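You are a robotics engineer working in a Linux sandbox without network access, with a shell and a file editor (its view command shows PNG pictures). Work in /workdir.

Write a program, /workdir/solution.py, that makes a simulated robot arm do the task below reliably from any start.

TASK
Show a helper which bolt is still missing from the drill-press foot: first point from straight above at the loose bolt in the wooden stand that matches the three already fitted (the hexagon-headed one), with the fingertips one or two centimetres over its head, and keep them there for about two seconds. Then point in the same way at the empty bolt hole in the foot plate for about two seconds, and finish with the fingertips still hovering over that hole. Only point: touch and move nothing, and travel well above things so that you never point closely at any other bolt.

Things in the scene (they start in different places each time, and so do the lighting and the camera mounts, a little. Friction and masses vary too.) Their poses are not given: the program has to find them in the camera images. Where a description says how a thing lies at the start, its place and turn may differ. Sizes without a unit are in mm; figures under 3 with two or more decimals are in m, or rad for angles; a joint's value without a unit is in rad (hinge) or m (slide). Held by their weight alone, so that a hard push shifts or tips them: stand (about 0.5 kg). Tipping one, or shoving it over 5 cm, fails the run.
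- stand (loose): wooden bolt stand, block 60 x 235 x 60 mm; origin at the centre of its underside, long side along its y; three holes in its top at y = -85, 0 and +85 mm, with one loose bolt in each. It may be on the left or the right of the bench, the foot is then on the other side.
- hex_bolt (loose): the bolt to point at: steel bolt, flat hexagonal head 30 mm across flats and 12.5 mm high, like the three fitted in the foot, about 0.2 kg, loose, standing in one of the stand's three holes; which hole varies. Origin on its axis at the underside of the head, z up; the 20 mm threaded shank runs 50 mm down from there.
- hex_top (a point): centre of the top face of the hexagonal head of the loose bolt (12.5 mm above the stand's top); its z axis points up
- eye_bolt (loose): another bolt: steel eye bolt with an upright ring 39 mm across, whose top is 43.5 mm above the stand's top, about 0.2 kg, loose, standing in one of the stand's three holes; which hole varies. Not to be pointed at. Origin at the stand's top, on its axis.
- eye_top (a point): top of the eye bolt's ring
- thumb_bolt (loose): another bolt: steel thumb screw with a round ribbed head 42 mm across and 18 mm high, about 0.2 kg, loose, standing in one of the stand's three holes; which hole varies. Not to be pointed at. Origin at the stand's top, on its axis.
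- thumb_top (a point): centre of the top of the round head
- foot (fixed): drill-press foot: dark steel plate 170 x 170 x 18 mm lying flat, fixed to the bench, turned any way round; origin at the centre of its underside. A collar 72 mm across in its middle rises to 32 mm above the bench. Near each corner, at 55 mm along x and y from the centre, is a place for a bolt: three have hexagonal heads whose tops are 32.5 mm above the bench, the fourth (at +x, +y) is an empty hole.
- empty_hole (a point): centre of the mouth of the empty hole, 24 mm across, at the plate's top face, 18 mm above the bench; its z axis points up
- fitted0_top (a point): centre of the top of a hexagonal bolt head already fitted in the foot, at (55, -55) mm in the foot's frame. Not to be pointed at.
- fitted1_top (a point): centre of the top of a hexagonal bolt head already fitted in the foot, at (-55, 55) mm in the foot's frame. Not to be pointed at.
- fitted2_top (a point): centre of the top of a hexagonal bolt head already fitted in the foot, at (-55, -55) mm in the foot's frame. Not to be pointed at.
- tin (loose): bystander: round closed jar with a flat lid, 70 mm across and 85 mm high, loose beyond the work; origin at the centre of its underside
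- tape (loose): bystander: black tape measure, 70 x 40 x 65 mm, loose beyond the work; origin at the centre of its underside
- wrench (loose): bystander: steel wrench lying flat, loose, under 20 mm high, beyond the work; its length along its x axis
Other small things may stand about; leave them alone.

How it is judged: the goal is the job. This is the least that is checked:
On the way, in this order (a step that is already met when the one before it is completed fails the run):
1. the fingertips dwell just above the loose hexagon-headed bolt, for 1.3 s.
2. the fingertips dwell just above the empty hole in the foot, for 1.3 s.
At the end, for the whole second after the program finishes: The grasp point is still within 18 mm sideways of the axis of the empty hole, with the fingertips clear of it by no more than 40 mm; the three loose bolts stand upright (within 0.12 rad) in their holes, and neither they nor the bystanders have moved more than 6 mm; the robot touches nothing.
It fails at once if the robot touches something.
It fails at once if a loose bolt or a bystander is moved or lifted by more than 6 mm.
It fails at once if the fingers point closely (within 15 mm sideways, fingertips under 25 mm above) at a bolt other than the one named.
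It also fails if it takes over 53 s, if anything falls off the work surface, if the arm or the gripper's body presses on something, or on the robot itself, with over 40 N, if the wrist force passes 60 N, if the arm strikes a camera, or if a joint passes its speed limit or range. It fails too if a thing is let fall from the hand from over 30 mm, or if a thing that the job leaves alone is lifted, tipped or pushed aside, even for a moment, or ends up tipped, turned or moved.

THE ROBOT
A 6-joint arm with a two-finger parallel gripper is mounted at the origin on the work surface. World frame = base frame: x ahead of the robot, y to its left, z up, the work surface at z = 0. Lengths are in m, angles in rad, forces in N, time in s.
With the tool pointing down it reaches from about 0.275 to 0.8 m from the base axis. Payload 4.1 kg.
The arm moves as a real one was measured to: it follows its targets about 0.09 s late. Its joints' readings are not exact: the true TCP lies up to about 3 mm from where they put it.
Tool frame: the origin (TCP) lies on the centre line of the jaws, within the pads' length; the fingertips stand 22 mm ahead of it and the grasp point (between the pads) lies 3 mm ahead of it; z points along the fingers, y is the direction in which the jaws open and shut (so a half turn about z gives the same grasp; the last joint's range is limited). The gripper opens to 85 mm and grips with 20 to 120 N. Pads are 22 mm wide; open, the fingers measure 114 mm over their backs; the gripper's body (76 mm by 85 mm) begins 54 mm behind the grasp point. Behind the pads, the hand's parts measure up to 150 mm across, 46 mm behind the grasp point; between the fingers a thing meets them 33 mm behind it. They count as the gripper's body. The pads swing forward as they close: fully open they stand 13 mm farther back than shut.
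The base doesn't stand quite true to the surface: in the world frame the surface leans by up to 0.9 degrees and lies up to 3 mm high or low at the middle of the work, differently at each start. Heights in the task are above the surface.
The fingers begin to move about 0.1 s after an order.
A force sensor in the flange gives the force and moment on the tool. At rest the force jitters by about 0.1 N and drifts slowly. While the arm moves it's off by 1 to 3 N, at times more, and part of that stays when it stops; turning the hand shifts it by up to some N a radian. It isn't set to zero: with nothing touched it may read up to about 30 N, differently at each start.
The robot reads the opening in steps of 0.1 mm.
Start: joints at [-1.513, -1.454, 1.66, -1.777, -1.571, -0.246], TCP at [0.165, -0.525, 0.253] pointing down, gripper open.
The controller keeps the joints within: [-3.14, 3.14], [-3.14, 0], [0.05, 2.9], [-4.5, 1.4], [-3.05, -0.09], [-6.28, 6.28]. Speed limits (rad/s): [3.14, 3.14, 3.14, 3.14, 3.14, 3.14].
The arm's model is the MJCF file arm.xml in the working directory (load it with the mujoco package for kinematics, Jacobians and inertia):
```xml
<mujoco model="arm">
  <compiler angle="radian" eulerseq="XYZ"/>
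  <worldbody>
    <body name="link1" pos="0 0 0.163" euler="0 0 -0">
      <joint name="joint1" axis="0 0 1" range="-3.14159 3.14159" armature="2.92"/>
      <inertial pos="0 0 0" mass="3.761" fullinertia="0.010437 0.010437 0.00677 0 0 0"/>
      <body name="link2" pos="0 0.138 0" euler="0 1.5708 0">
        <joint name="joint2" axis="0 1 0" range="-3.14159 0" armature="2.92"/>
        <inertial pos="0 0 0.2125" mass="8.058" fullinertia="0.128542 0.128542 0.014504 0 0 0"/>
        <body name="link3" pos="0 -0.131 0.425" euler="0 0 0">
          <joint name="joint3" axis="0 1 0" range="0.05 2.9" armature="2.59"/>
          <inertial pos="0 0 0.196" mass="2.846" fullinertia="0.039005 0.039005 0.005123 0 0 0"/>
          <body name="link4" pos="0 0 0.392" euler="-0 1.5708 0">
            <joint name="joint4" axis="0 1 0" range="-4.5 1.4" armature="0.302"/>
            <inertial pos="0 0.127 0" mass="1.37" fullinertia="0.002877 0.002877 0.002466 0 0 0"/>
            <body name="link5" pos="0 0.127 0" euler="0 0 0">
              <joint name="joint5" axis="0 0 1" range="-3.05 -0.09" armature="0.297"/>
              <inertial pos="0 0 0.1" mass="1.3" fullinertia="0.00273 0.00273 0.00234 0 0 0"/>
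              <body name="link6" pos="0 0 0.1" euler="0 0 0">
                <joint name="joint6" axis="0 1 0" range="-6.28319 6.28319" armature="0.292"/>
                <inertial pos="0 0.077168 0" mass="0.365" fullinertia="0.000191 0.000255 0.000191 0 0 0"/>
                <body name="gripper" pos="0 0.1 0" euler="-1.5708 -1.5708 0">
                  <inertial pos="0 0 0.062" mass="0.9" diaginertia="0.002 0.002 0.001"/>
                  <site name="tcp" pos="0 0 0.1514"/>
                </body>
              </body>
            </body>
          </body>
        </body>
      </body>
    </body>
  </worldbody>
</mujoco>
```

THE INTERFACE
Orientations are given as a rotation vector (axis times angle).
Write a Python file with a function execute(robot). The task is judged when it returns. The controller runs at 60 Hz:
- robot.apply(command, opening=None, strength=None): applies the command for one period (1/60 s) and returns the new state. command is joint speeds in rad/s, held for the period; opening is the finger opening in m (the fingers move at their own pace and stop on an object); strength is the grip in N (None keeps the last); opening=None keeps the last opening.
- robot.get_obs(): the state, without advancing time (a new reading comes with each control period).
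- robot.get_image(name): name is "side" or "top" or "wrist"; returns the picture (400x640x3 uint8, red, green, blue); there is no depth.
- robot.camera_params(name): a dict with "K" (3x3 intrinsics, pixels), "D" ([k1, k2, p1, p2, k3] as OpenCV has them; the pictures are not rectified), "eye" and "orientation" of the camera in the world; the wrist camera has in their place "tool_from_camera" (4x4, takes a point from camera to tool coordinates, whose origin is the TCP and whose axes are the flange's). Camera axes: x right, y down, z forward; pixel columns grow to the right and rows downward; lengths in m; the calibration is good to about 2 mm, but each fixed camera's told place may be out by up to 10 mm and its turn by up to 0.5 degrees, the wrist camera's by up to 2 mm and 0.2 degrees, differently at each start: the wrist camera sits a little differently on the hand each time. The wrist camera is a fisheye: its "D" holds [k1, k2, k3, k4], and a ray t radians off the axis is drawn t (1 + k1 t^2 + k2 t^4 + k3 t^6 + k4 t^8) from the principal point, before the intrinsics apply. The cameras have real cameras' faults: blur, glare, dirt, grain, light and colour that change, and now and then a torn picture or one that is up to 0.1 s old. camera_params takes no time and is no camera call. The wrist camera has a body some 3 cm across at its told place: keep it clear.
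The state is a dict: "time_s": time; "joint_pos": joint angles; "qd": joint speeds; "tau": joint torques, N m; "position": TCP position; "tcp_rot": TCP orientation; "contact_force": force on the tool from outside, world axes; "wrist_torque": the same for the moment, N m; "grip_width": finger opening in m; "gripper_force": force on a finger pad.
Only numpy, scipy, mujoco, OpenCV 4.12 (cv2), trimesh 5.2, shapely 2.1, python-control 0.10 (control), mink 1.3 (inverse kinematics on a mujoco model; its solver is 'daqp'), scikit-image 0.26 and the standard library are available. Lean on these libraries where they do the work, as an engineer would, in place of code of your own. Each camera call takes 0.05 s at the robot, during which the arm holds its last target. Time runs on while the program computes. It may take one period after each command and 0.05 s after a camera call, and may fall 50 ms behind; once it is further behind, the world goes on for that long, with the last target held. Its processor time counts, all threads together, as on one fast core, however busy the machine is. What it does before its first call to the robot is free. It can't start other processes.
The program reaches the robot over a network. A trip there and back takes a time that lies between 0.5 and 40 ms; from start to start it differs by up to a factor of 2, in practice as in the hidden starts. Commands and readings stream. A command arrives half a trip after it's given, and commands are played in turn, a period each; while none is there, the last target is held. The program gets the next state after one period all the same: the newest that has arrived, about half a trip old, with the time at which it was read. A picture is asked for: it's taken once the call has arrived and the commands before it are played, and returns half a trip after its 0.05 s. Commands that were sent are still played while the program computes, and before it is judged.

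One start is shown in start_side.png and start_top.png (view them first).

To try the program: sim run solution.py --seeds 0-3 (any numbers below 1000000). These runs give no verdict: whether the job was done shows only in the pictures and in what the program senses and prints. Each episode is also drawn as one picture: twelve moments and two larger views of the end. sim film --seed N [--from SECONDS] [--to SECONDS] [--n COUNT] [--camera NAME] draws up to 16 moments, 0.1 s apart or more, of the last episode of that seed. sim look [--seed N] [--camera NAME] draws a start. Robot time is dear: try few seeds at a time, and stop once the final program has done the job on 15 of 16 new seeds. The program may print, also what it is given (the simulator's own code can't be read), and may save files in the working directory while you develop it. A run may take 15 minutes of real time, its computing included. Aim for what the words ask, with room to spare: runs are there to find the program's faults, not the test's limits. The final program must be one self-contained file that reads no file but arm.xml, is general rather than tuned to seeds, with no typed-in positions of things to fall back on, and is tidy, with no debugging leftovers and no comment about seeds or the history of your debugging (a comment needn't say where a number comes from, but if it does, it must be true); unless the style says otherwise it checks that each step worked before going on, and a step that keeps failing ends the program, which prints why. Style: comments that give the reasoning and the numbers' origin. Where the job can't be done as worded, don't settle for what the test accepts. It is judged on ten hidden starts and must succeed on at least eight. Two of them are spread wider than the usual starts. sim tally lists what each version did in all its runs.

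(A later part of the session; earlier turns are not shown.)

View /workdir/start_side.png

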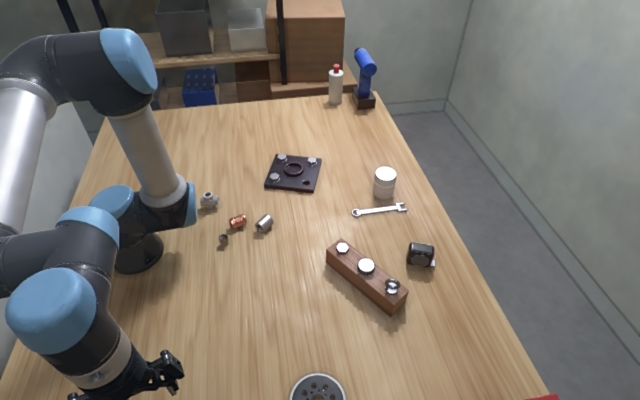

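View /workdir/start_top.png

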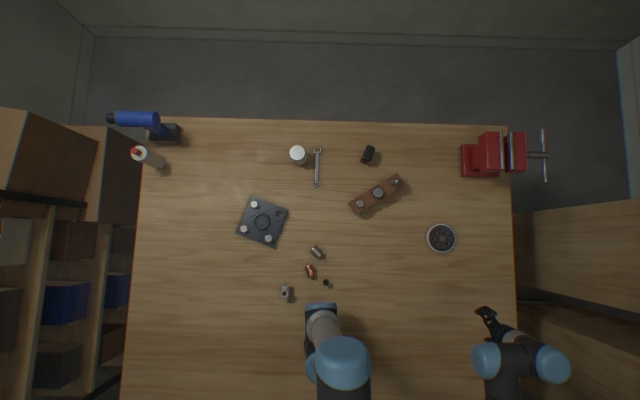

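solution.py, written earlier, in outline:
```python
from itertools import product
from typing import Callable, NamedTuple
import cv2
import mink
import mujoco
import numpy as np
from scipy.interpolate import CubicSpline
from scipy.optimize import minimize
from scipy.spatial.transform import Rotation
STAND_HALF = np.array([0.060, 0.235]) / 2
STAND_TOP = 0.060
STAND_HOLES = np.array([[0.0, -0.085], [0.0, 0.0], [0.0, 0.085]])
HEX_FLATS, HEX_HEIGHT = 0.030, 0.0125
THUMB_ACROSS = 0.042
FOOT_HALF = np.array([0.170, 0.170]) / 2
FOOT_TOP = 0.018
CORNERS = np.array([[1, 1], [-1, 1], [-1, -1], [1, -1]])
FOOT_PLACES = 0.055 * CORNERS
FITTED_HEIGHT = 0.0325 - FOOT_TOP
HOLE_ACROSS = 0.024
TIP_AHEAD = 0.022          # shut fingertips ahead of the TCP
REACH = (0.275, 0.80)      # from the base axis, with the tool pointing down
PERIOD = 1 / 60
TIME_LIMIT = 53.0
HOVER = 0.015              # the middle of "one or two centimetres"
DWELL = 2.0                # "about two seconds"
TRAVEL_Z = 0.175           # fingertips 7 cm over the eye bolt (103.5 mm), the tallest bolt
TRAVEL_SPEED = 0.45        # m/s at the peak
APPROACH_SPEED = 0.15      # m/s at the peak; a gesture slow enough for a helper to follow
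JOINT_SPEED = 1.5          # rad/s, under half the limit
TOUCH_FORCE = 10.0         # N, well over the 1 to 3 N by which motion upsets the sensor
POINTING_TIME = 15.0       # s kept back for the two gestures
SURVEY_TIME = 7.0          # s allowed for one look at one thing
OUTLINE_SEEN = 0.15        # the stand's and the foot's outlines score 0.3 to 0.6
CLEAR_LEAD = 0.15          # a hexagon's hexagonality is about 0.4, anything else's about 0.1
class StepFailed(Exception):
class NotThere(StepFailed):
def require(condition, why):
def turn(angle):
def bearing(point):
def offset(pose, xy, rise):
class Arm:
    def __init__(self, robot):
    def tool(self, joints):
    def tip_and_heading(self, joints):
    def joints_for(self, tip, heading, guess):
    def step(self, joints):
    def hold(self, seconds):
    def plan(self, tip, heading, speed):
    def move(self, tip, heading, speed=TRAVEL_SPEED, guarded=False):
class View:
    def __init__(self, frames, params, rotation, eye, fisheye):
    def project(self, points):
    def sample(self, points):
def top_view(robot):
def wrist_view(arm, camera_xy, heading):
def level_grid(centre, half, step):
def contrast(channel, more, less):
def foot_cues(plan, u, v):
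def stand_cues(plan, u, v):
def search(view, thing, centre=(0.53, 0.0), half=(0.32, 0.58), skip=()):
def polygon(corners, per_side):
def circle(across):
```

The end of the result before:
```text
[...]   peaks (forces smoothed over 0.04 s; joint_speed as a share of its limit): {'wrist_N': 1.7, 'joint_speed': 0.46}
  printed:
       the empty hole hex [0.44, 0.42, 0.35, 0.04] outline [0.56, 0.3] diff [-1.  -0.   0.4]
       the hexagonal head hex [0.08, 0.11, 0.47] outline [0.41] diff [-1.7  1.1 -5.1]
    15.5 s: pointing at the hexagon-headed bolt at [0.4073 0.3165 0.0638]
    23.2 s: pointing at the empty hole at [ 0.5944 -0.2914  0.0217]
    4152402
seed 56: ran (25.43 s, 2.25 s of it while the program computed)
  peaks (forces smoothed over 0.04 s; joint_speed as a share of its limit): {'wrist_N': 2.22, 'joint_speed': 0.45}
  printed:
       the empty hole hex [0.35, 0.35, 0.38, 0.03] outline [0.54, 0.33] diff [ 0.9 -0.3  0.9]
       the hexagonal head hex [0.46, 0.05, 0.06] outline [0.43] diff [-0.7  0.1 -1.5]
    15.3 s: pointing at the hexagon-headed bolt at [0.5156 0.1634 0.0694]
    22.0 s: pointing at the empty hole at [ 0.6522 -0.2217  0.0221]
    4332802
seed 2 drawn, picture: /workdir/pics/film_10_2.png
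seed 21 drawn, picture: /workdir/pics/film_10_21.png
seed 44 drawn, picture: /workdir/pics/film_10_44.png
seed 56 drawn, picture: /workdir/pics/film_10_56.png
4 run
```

```bash
cd /workdir; cat > t3.py <<'E'
import solution as S, pickle,glob,numpy as np,cv2
from solution import *
rows=[]
for fn in sorted(glob.glob('data/r_*')):
    d=pickle.load(open(fn,'rb')); P=d['P']['wrist']
    n,r,vs=d['looks'][-1]; V=[View([im],P,R,e,True) for im,R,e in vs]
    t,T,w,_=d['hover'][0]; C=T@P['tool_from_camera']; H=View([w],P,C[:3,:3],C[:3,3],True)
    q,_=fit_hexagon(V,np.append(t,0)); row=[]
    print(fn,q.round(4),[(fit([V[i],V[j]],HEXAGON,q)[0][2]*1000).round(1) for i,j in((0,1),(1,2),(0,2))],[np.linalg.norm(v.eye[:2]-q[:2]).round(3) for v in V])
    for v in V+[H]:
        im=(np.exp(v.sample(level_grid(q[:3],(.03,.03),.00015)))-10).clip(0,255).astype(np.uint8)
        for p in HEXAGON[0]*np.exp(1j*q[3]): cv2.circle(im,(int(200+p.imag/.00015),int(200+p.real/.00015)),2,(0,255,0),-1)
        row.append(im)
    rows.append(np.hstack(row))
cv2.imwrite('m.png',np.vstack(rows)[...,::-1])
E
python t3.py
```

View /workdir/m.png

View /workdir/pics/film_10_44.png

```text
data/r_4044114.pkl [0.566  0.1511 0.0716 0.2249] [np.float64(71.8), np.float64(70.3), np.float64(71.9)] [np.float64(0.061), np.float64(0.013), np.float64(0.08)]
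data/r_4152402.pkl [0.4073 0.3164 0.064  0.3267] [np.float64(64.2), np.float64(64.6), np.float64(64.4)] [np.float64(0.16), np.float64(0.09), np.float64(0.02)]
data/r_4332802.pkl [0.5154 0.1633 0.0692 0.4995] [np.float64(69.6), np.float64(70.0), np.float64(69.7)] [np.float64(0.011), np.float64(0.08), np.float64(0.15)]
data/r_4430573.pkl [0.6616 0.2154 0.0696 0.0265] [np.float64(67.6), np.float64(68.0), np.float64(69.9)] [np.float64(0.143), np.float64(0.073), np.float64(0.006)]
```

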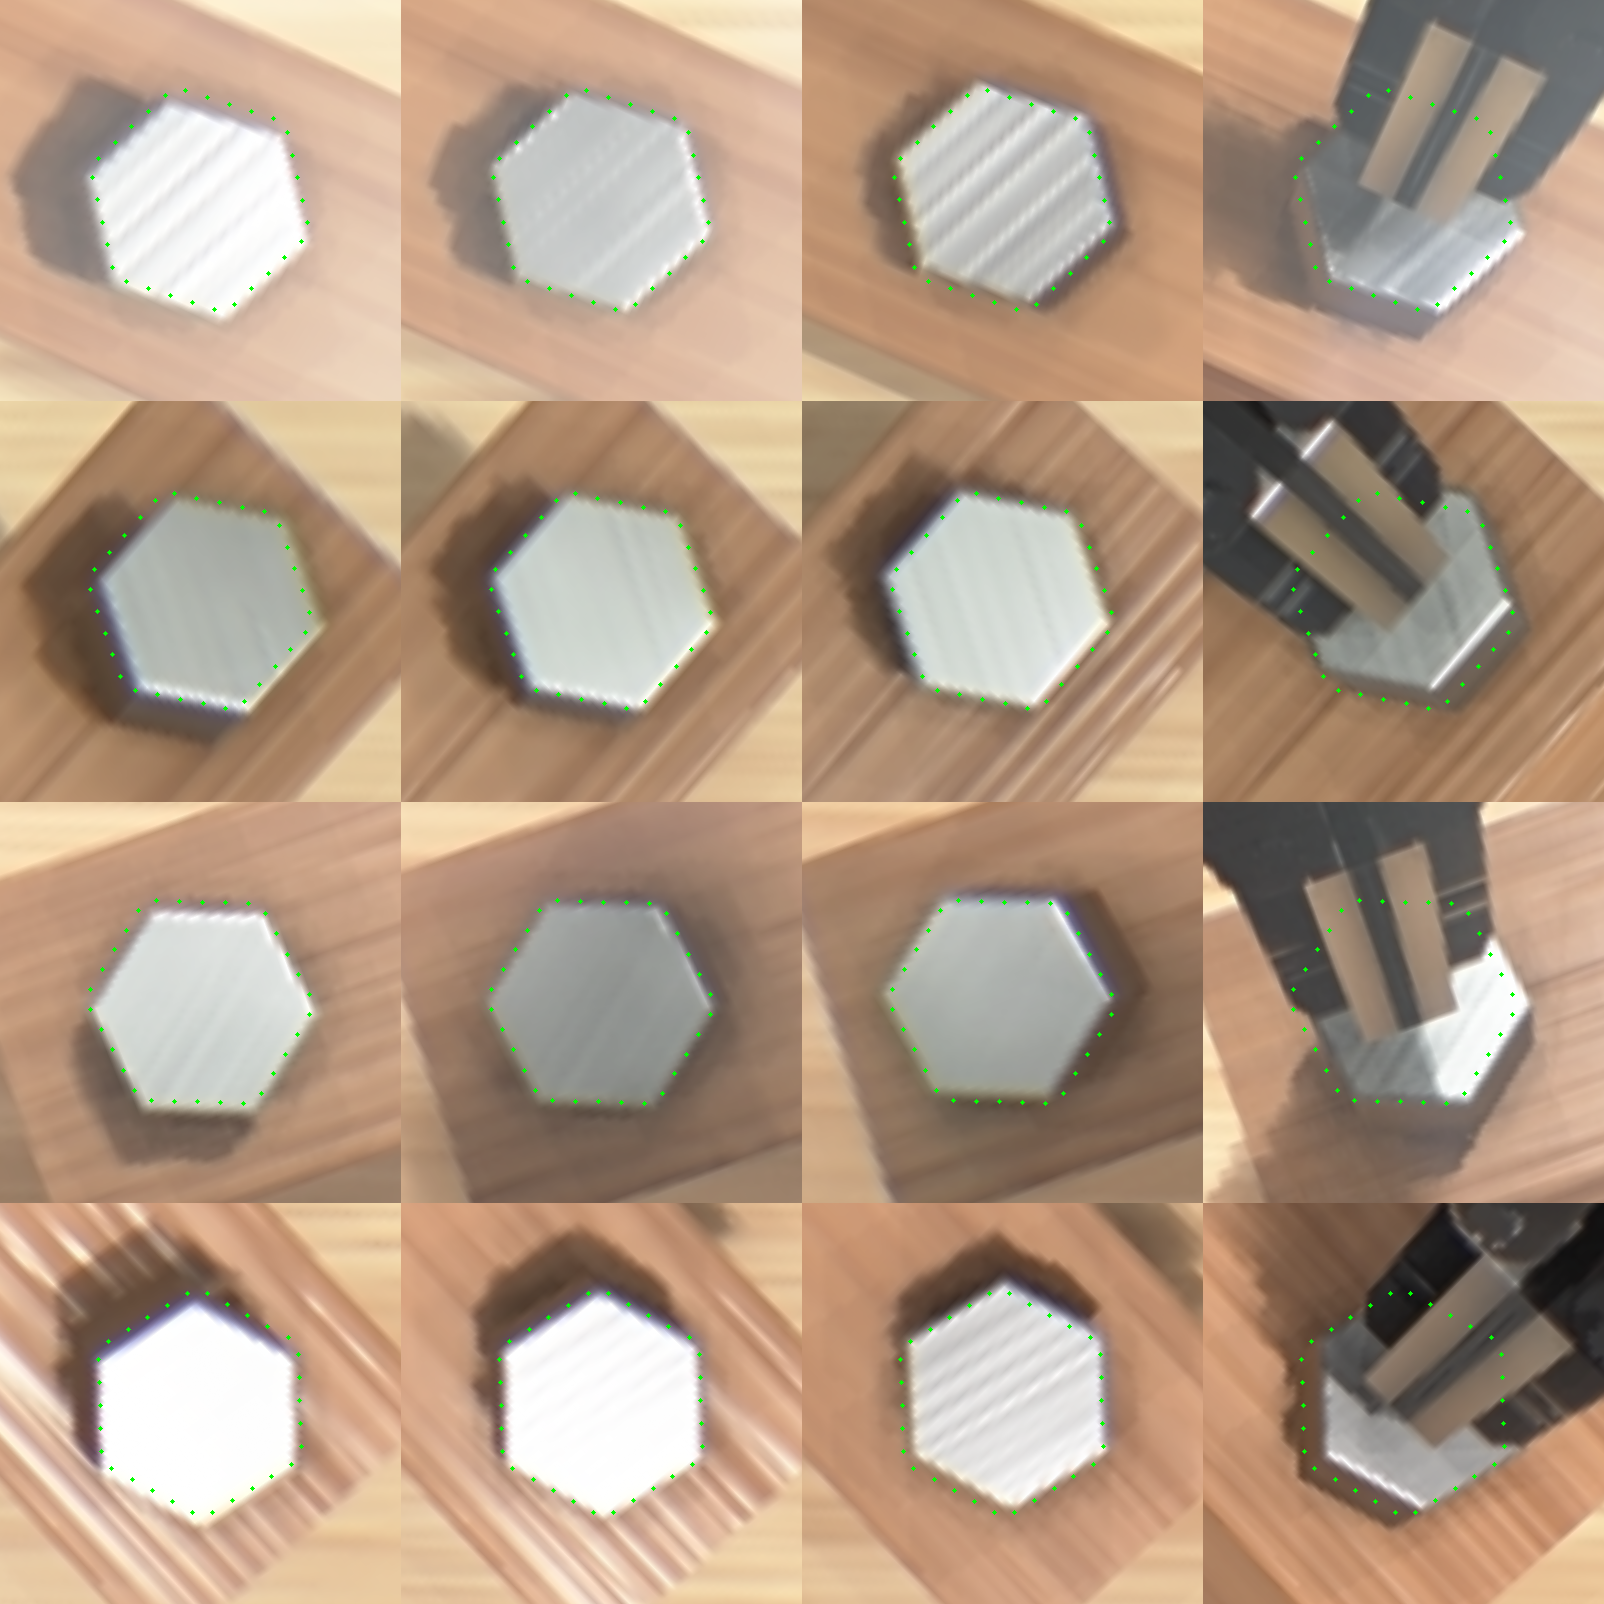

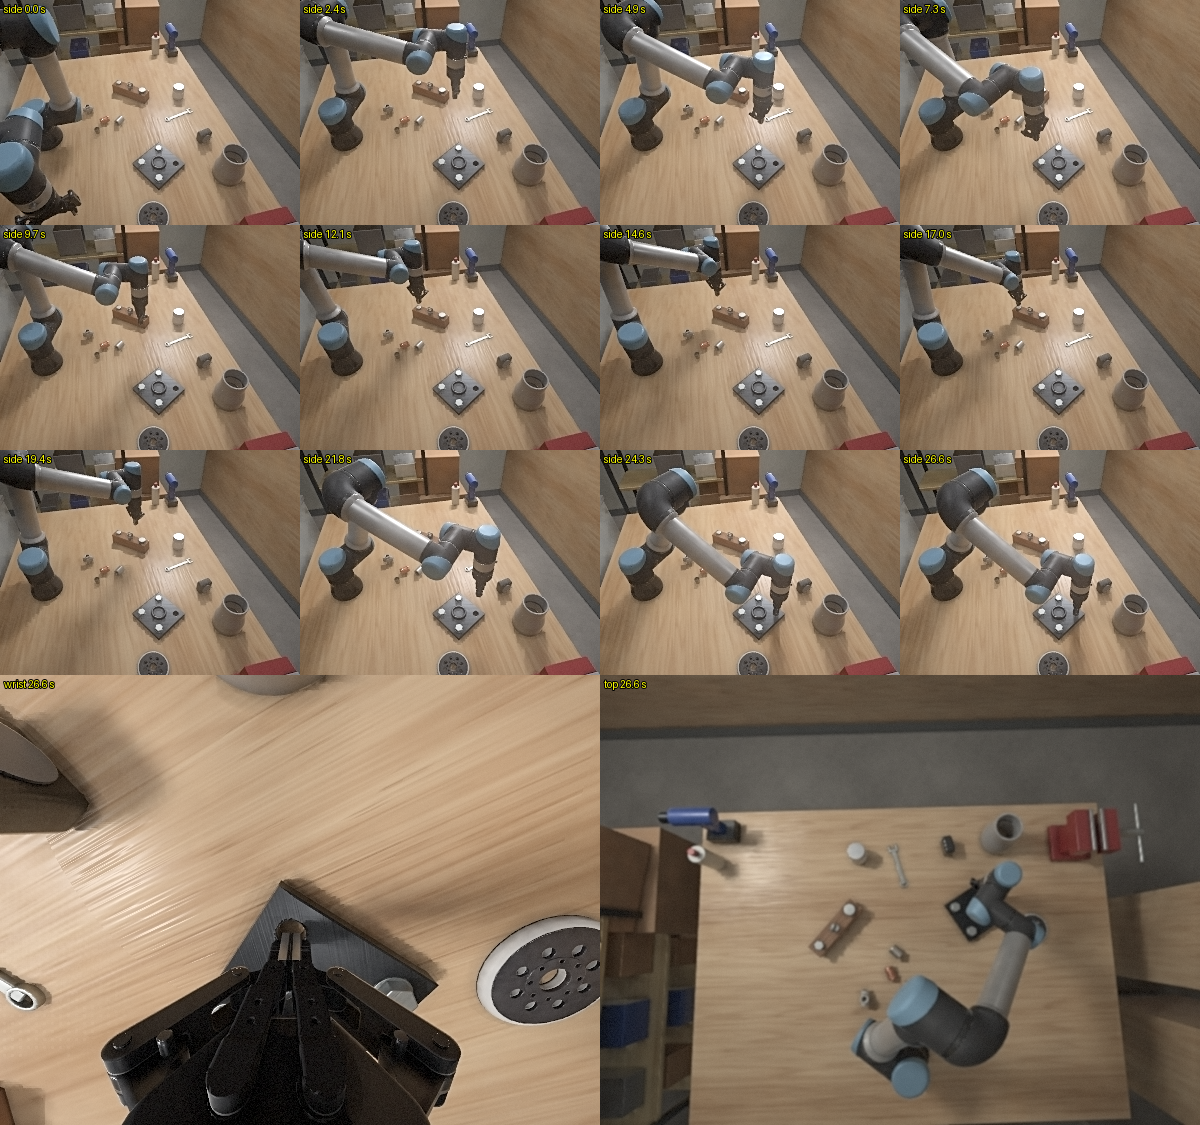

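```bash
cd /workdir; cat > t4.py <<'E'
import solution as S, pickle,glob,numpy as np,cv2
from solution import *
from scipy.optimize import least_squares
np.set_printoptions(suppress=True,linewidth=200)
def px(v,o,q):
    for sp in (0.002,0.001):
        r=minimize(lambda x:-support([v],o,q+[x[0]*sp,x[1]*sp,0,0],sp)[0],[0,0],method='Nelder-Mead',options={'initial_simplex':np.eye(3,2,-1),'xatol':.02})
        q=q+[r.x[0]*sp,r.x[1]*sp,0,0]
    return v.project(q[None,:3])[0]
for fn in sorted(glob.glob('data/[rs]_*')):
    d=pickle.load(open(fn,'rb')); L={}
    if 'looks' in d:
        P=d['P']['wrist']
        for n,r,vs in d['looks']: L[n]=(r,[View([im],P,R,e,True) for im,R,e in vs])
    else:
        P=d['wp']
        for n in('foot','stand'): L[n]=(d[n][0],[View(ims,P,(T@P['tool_from_camera'])[:3,:3],(T@P['tool_from_camera'])[:3,3],True) for T,ims in d[n][1]])
    obs=[];pts=[]
    r,V=L['foot']; p=search(V[1],FOOT,r[:2],(.04,.04)); p,_=fit(V,polygon((CORNERS*FOOT.half)@[1,1j],16),p,spans=(.004,.002,.001))
    hs,sc=zip(*(fit_hexagon(V,offset(p,xy,FITTED_HEIGHT)) for xy in FOOT_PLACES)); e=np.argmin(sc)
    for k in (1,2,3):
        q=hs[(e+k)%4]; obs+=[(len(pts),v,px(v,HEXAGON,q)) for v in V]; pts.append(q[:3])
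    r,V=L['stand']; q,_=fit_hexagon(V,np.append(measure(V,STAND,r),0)); obs+=[(3,v,px(v,HEXAGON,q)) for v in V if v.project(q[None,:3])[0,1]>20]; pts.append(q[:3]); pts=np.array(pts)
    def res(x,free):
        X=pts+x[:12].reshape(4,3)/1000; dR=Rotation.from_rotvec(np.radians(x[12:15])*free).as_matrix(); M=P['tool_from_camera'][:3,:3]; out=[]
        for i,v,u in obs:
            l=(X[i]-v.eye)@(v.rotation@M.T@dR@M)
            out+=list(cv2.fisheye.projectPoints(l.reshape(1,1,3),np.zeros(3),np.zeros(3),v.K,v.D)[0].ravel()-u)
        return np.r_[out,x[12:15]*0.2]
    for free in(0,1):
        s=least_squares(res,np.zeros(15),args=(free,)); X=pts+s.x[:12].reshape(4,3)/1000
        print(fn,free,'rms',s.fun.std().round(2),'rot(tool)',s.x[12:].round(2),'dz',s.x[2:12:3].round(1),'z',(X[:,2]*1000).round(1),'sides',(1000*np.linalg.norm(X[[0,2]]-X[1],axis=1)).round(1))
E
python t4.py
```

```text
data/r_4044114.pkl 0 rms 0.73 rot(tool) [0. 0. 0.] dz [-2.8  0.7  1.   0.3] z [29.3 32.  30.6 71.9] sides [110.  109.9]
data/r_4044114.pkl 1 rms 0.11 rot(tool) [ 0.2   0.   -1.12] dz [-2.9  0.9  1.2  0.4] z [29.2 32.2 30.7 71.9] sides [110.  109.9]
data/r_4152402.pkl 0 rms 0.68 rot(tool) [0. 0. 0.] dz [ 1.  -0.7 -0.9  1.7] z [34.6 33.7 36.1 65.6] sides [110.2 110.5]
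data/r_4152402.pkl 1 rms 0.08 rot(tool) [-0.19 -0.   -1.09] dz [ 0.5  0.1 -0.3  0.7] z [34.  34.5 36.7 64.7] sides [110.2 110.3]
data/r_4332802.pkl 0 rms 0.74 rot(tool) [0. 0. 0.] dz [-1.4 -1.2 -2.5  0.6] z [33.3 32.7 33.5 69.9] sides [110.1 110.7]
data/r_4332802.pkl 1 rms 0.13 rot(tool) [-0.12 -0.   -1.19] dz [-1.9 -0.6 -1.9  1.4] z [32.8 33.3 34.  70.6] sides [110.1 110.5]
data/r_4430573.pkl 0 rms 0.71 rot(tool) [0. 0. 0.] dz [ 0.7  1.3 -2.   1.3] z [34.3 35.  34.6 71. ] sides [110.7 110.5]
data/r_4430573.pkl 1 rms 0.15 rot(tool) [ 0.01 -0.   -1.09] dz [ 0.7  1.1 -1.6  1.1] z [34.3 34.8 35.  70.7] sides [110.8 110.4]
data/s_3923469.pkl 0 rms 0.61 rot(tool) [0. 0. 0.] dz [0.2 0.2 1.5 2. ] z [29.  27.8 28.  67.7] sides [110.1 110.7]
data/s_3923469.pkl 1 rms 0.21 rot(tool) [ 0.38  0.86 -0.99] dz [  2.2   0.6   0.3 -67.7] z [31.  28.1 26.9 -2. ] sides [110.  110.7]
data/s_3977199.pkl 0 rms 0.68 rot(tool) [0. 0. 0.] dz [ 1.  -0.3 -0.9  0.4] z [36.  35.3 32.9 71.6] sides [110.7 110.3]
data/s_3977199.pkl 1 rms 0.16 rot(tool) [ 0.11 -0.31 -1.04] dz [ 0.6 -0.1 -0.5  0.5] z [35.7 35.5 33.4 71.6] sides [110.7 110.3]
data/s_4122925.pkl 0 rms 0.8 rot(tool) [0. 0. 0.] dz [-0.9 -2.3 -1.1 -0.2] z [34.2 33.4 35.  73.2] sides [110.5 110.8]
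data/s_4122925.pkl 1 rms 0.24 rot(tool) [-0.2  -0.16 -1.16] dz [-0.7 -1.3 -1.1  0.5] z [34.5 34.4 35.1 73.9] sides [110.3 110.6]
data/s_4331725.pkl 0 rms 0.68 rot(tool) [0. 0. 0.] dz [-1.8  0.5  1.3  0.3] z [30.8 33.9 33.1 72. ] sides [110.6 109.9]
data/s_4331725.pkl 1 rms 0.19 rot(tool) [-0.41 -0.6  -1.05] dz [-2.9  1.6  2.1  0.2] z [29.7 35.  33.9 71.9] sides [110.7 109.7]
```

```bash
cd /workdir; python -c "
from solution import *
import pickle,glob
d=pickle.load(open(glob.glob('data/probe*')[0],'rb'))
class R:
    def get_obs(s): return d['obs']
a=Arm(R()); T=a.tool(a.target); print(T[:3,3]-d['obs']['position'], np.degrees((Rotation.from_matrix(T[:3,:3]).inv()*Rotation.from_rotvec(d['obs']['tcp_rot'])).as_rotvec()))"; sed -n '/^def support/,/^def square_heading/p;/^def measure/,$p' solution.py
```

```text
[-5.64776626e-07  4.24377081e-07 -2.32666079e-06] [0.00010791 0.00040824 0.00021046]
def support(views, outline, poses, span=0.001):
    """For each pose, how well the pictures show an edge all along the outline: 1 at best.

    Colours are compared `span` to either side of each point. Change across the outline counts
    for it and change along it against, so mere texture scores about 0. Each point's score
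    saturates, reaching a half at a step of 0.2 in log colour, so that no glint can dominate.
    """
    poses = np.atleast_2d(poses)
    points, normals = outline
    probes = (points + span * normals * np.array([[1], [-1], [1j], [-1j]])).ravel()
    xy = probes * np.exp(1j * poses[:, 3:])
    world = np.dstack([xy.real, xy.imag, np.zeros(xy.shape)]) + poses[:, None, :3]
    colours = np.array([view.sample(world) for view in views])
    colours = colours.reshape(len(views), len(poses), 4, -1, 3)
    across = np.linalg.norm(colours[:, :, 0] - colours[:, :, 1], axis=-1)
    along = np.linalg.norm(colours[:, :, 2] - colours[:, :, 3], axis=-1)
    return ((across - along) / (across + along + 0.2)).mean(axis=(0, 2))


def fit(views, outline, pose, spans=(0.002, 0.001)):
    """The best supported pose near `pose`, and its support. Wide spans catch, narrow ones fix."""
    size = abs(outline[0]).max()
    for span in spans:
        # Steps that each shift the outline in the pictures by roughly one span.
        unit = span * np.array([1, 1, 2, 1 / size])
        result = minimize(lambda x: -support(views, outline, pose + x * unit, span)[0],
                          np.zeros(4), method="Nelder-Mead",
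                          options={"initial_simplex": np.eye(5, 4, -1), "xatol": 0.05,
                                   "fatol": 1e-3, "maxfev": 200})
        pose = pose + result.x * unit
    return pose, -result.fun


def fit_hexagon(views, pose):
    """The best hexagon near `pose`, and the hexagonality of what is there.

    That is the support lost by turning the hexagon through 30 degrees: about none for anything
    round, such as the eye bolt's collar, which is nearly as wide as the hexagon.
    """
    # `pose` comes from a large outline, which a shadow's edge can pull a few mm aside.
    shifts = np.linspace(-0.006, 0.006, 5)
    starts = pose + list(product(shifts, shifts, [0.0], np.radians(np.arange(0, 60, 10))))
    pose, score = fit(views, HEXAGON, starts[support(views, HEXAGON, starts, 0.002).argmax()])
    return pose, score - support(views, HEXAGON, pose + [0, 0, 0, np.pi / 6])[0]


def cross_check(name, first, second):
    """Two separate estimates of a point must agree to about half of HOVER."""
    gap = np.linalg.norm(first[:3] - second[:3])
    require(gap < 0.008, f"two estimates of {name} are {1000 * gap:.0f} mm apart")


def find_hex_top(views, stand):
    """The top of the one clearly hexagonal head in the stand."""
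    places = [offset(stand, xy, HEX_HEIGHT) for xy in STAND_HOLES]
    heads, hexagonality = zip(*(fit_hexagon(views, place) for place in places))
    _, second, best = np.argsort(hexagonality)
    require(hexagonality[best] - hexagonality[second] > CLEAR_LEAD,
            f"no one head is clearly hexagonal: {np.round(hexagonality, 2)}")
    cross_check("the hexagonal head", heads[best], places[best])
    return heads[best][:3]


def find_empty_hole(views, foot):
    """The mouth of the hole: the corner that the three fitted heads leave open."""
    places = [offset(foot, xy, FITTED_HEIGHT) for xy in FOOT_PLACES]
    heads, hexagonality = zip(*(fit_hexagon(views, place) for place in places))
    empty, second = np.argsort(hexagonality)[:2]
    require(hexagonality[second] - hexagonality[empty] > CLEAR_LEAD,
            f"no one place is clearly empty: {np.round(hexagonality, 2)}")
    # Bright heads on dark steel are the sharpest marks, and completing their square in 3-D
    # allows for the bench's lean. The hole's own rim, which is fainter, confirms the result.
    left, opposite, right = (heads[(empty + k) % 4] for k in (1, 2, 3))
    mouth = left + right - opposite - [0, 0, FITTED_HEIGHT, 0]
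    rim, score = fit(views, circle(HOLE_ACROSS), mouth)
    require(score > OUTLINE_SEEN, f"the place with no bolt shows no hole (support {score:.2f})")
    cross_check("the empty hole", mouth, rim)
    return mouth[:3]


# --------------------------------------------------------------------------------- the job

class Thing(NamedTuple):
    name: str
    half: np.ndarray       # half the sides of its top face
    top: float             # that face's height above the bench
    symmetry: float        # the turn after which its outline looks the same
    cues: Callable
    find_target: Callable


STAND = Thing("stand", STAND_HALF, STAND_TOP, np.pi, stand_cues, find_hex_top)
FOOT = Thing("foot", FOOT_HALF, FOOT_TOP, np.pi / 2, foot_cues, find_empty_hole)


def square_heading(thing, pose):
def measure(views, thing, rough):
    """The thing's target point, from three wrist pictures of it."""
    # The top camera's 10 mm and 0.5 degrees make up to 2 cm at the bench; search twice that.
    pose = search(views[1], thing, rough[:2], (0.04, 0.04))
    outline = polygon((CORNERS * thing.half) @ [1, 1j], 16)
    pose, score = fit(views, outline, pose, spans=(0.004, 0.002, 0.001))
    if score < OUTLINE_SEEN:
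        raise NotThere(f"its outline does not show (support {score:.2f})")
    # The bench's lean and offset and the arm's and camera's errors come to less than this.
    require(abs(pose[2] - thing.top) < 0.018, f"its top cannot be {1000 * pose[2]:.0f} mm high")
    return thing.find_target(views, pose)


def look(arm, thing, rough, twist):
    """Three wrist pictures from a row of places along the thing, the nearest first."""
    square = square_heading(thing, rough)
    # 7 cm each way gives ample parallax, yet the camera stays over the top face, so that the
    # sides are hidden and their lower edges cannot be taken for the outline.
    shift = turn(square) @ [0.0, 0.07]
    if shift @ (arm.state["position"][:2] - rough[:2]) < 0:
        shift = -shift
    return [wrist_view(arm, rough[:2] + k * shift, square + twist) for k in (1, 0, -1)]


def locate(arm, overview, thing):
    """The thing's target point, and a heading square to the thing."""
    rough = search(overview, thing)
    # Further tries turn the hand, which moves dirt on the lens and the hand's shadow.
    wrong = []
    for twist in (0.0, 0.4, -0.4, 0.2):
        require(arm.state["time_s"] < TIME_LIMIT - POINTING_TIME - SURVEY_TIME,
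                f"no time is left to look at the {thing.name}")
        views = look(arm, thing, rough, twist)
        try:
            return measure(views, thing, rough), square_heading(thing, rough)
        except StepFailed as why:
            print(f"looking at the {thing.name}: {why}")
            if isinstance(why, NotThere):
                wrong.append(rough)
                rough = search(overview, thing, skip=wrong)
    raise StepFailed(f"could not make out the {thing.name} in four tries")


def point_at(arm, name, target, heading):
    """Come straight down from travel height, and dwell with the fingertips over the target."""
    arm.move([*target[:2], TRAVEL_Z], heading)
    # Shut, the fingers make one pointer, and its length is the one that TIP_AHEAD assumes.
    require(arm.state["grip_width"] < 0.003, "the fingers did not shut")
    arm.move(target + [0, 0, HOVER], heading, APPROACH_SPEED, guarded=True)
    print(f"{arm.state['time_s']:.1f} s: pointing at {name} at {target.round(4)}")
    arm.hold(DWELL)


def show_missing_bolt(robot):
    arm = Arm(robot)
    overview = top_view(robot)  # taken before moving, while the arm hides none of the work

    # Swing in over the clutter at the side without losing any of the start's height.
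    start, _ = arm.tip_and_heading(arm.target)
    arm.move([np.hypot(*start[:2]), 0.0, start[2]], heading=0.0)

    # The foot first, so that the looking ends over the stand, where the pointing begins.
    hole, _ = locate(arm, overview, FOOT)
    bolt, heading = locate(arm, overview, STAND)

    point_at(arm, "the hexagon-headed bolt", bolt, heading)
    arm.move([*bolt[:2], TRAVEL_Z], heading)
    point_at(arm, "the empty hole", hole, bearing(hole))


def execute(robot):
    cv2.setNumThreads(1)  # the time of all threads is counted, so more of them gain nothing
    try:
        show_missing_bolt(robot)
    except StepFailed as why:
        print(f"stopped: {why}")
```

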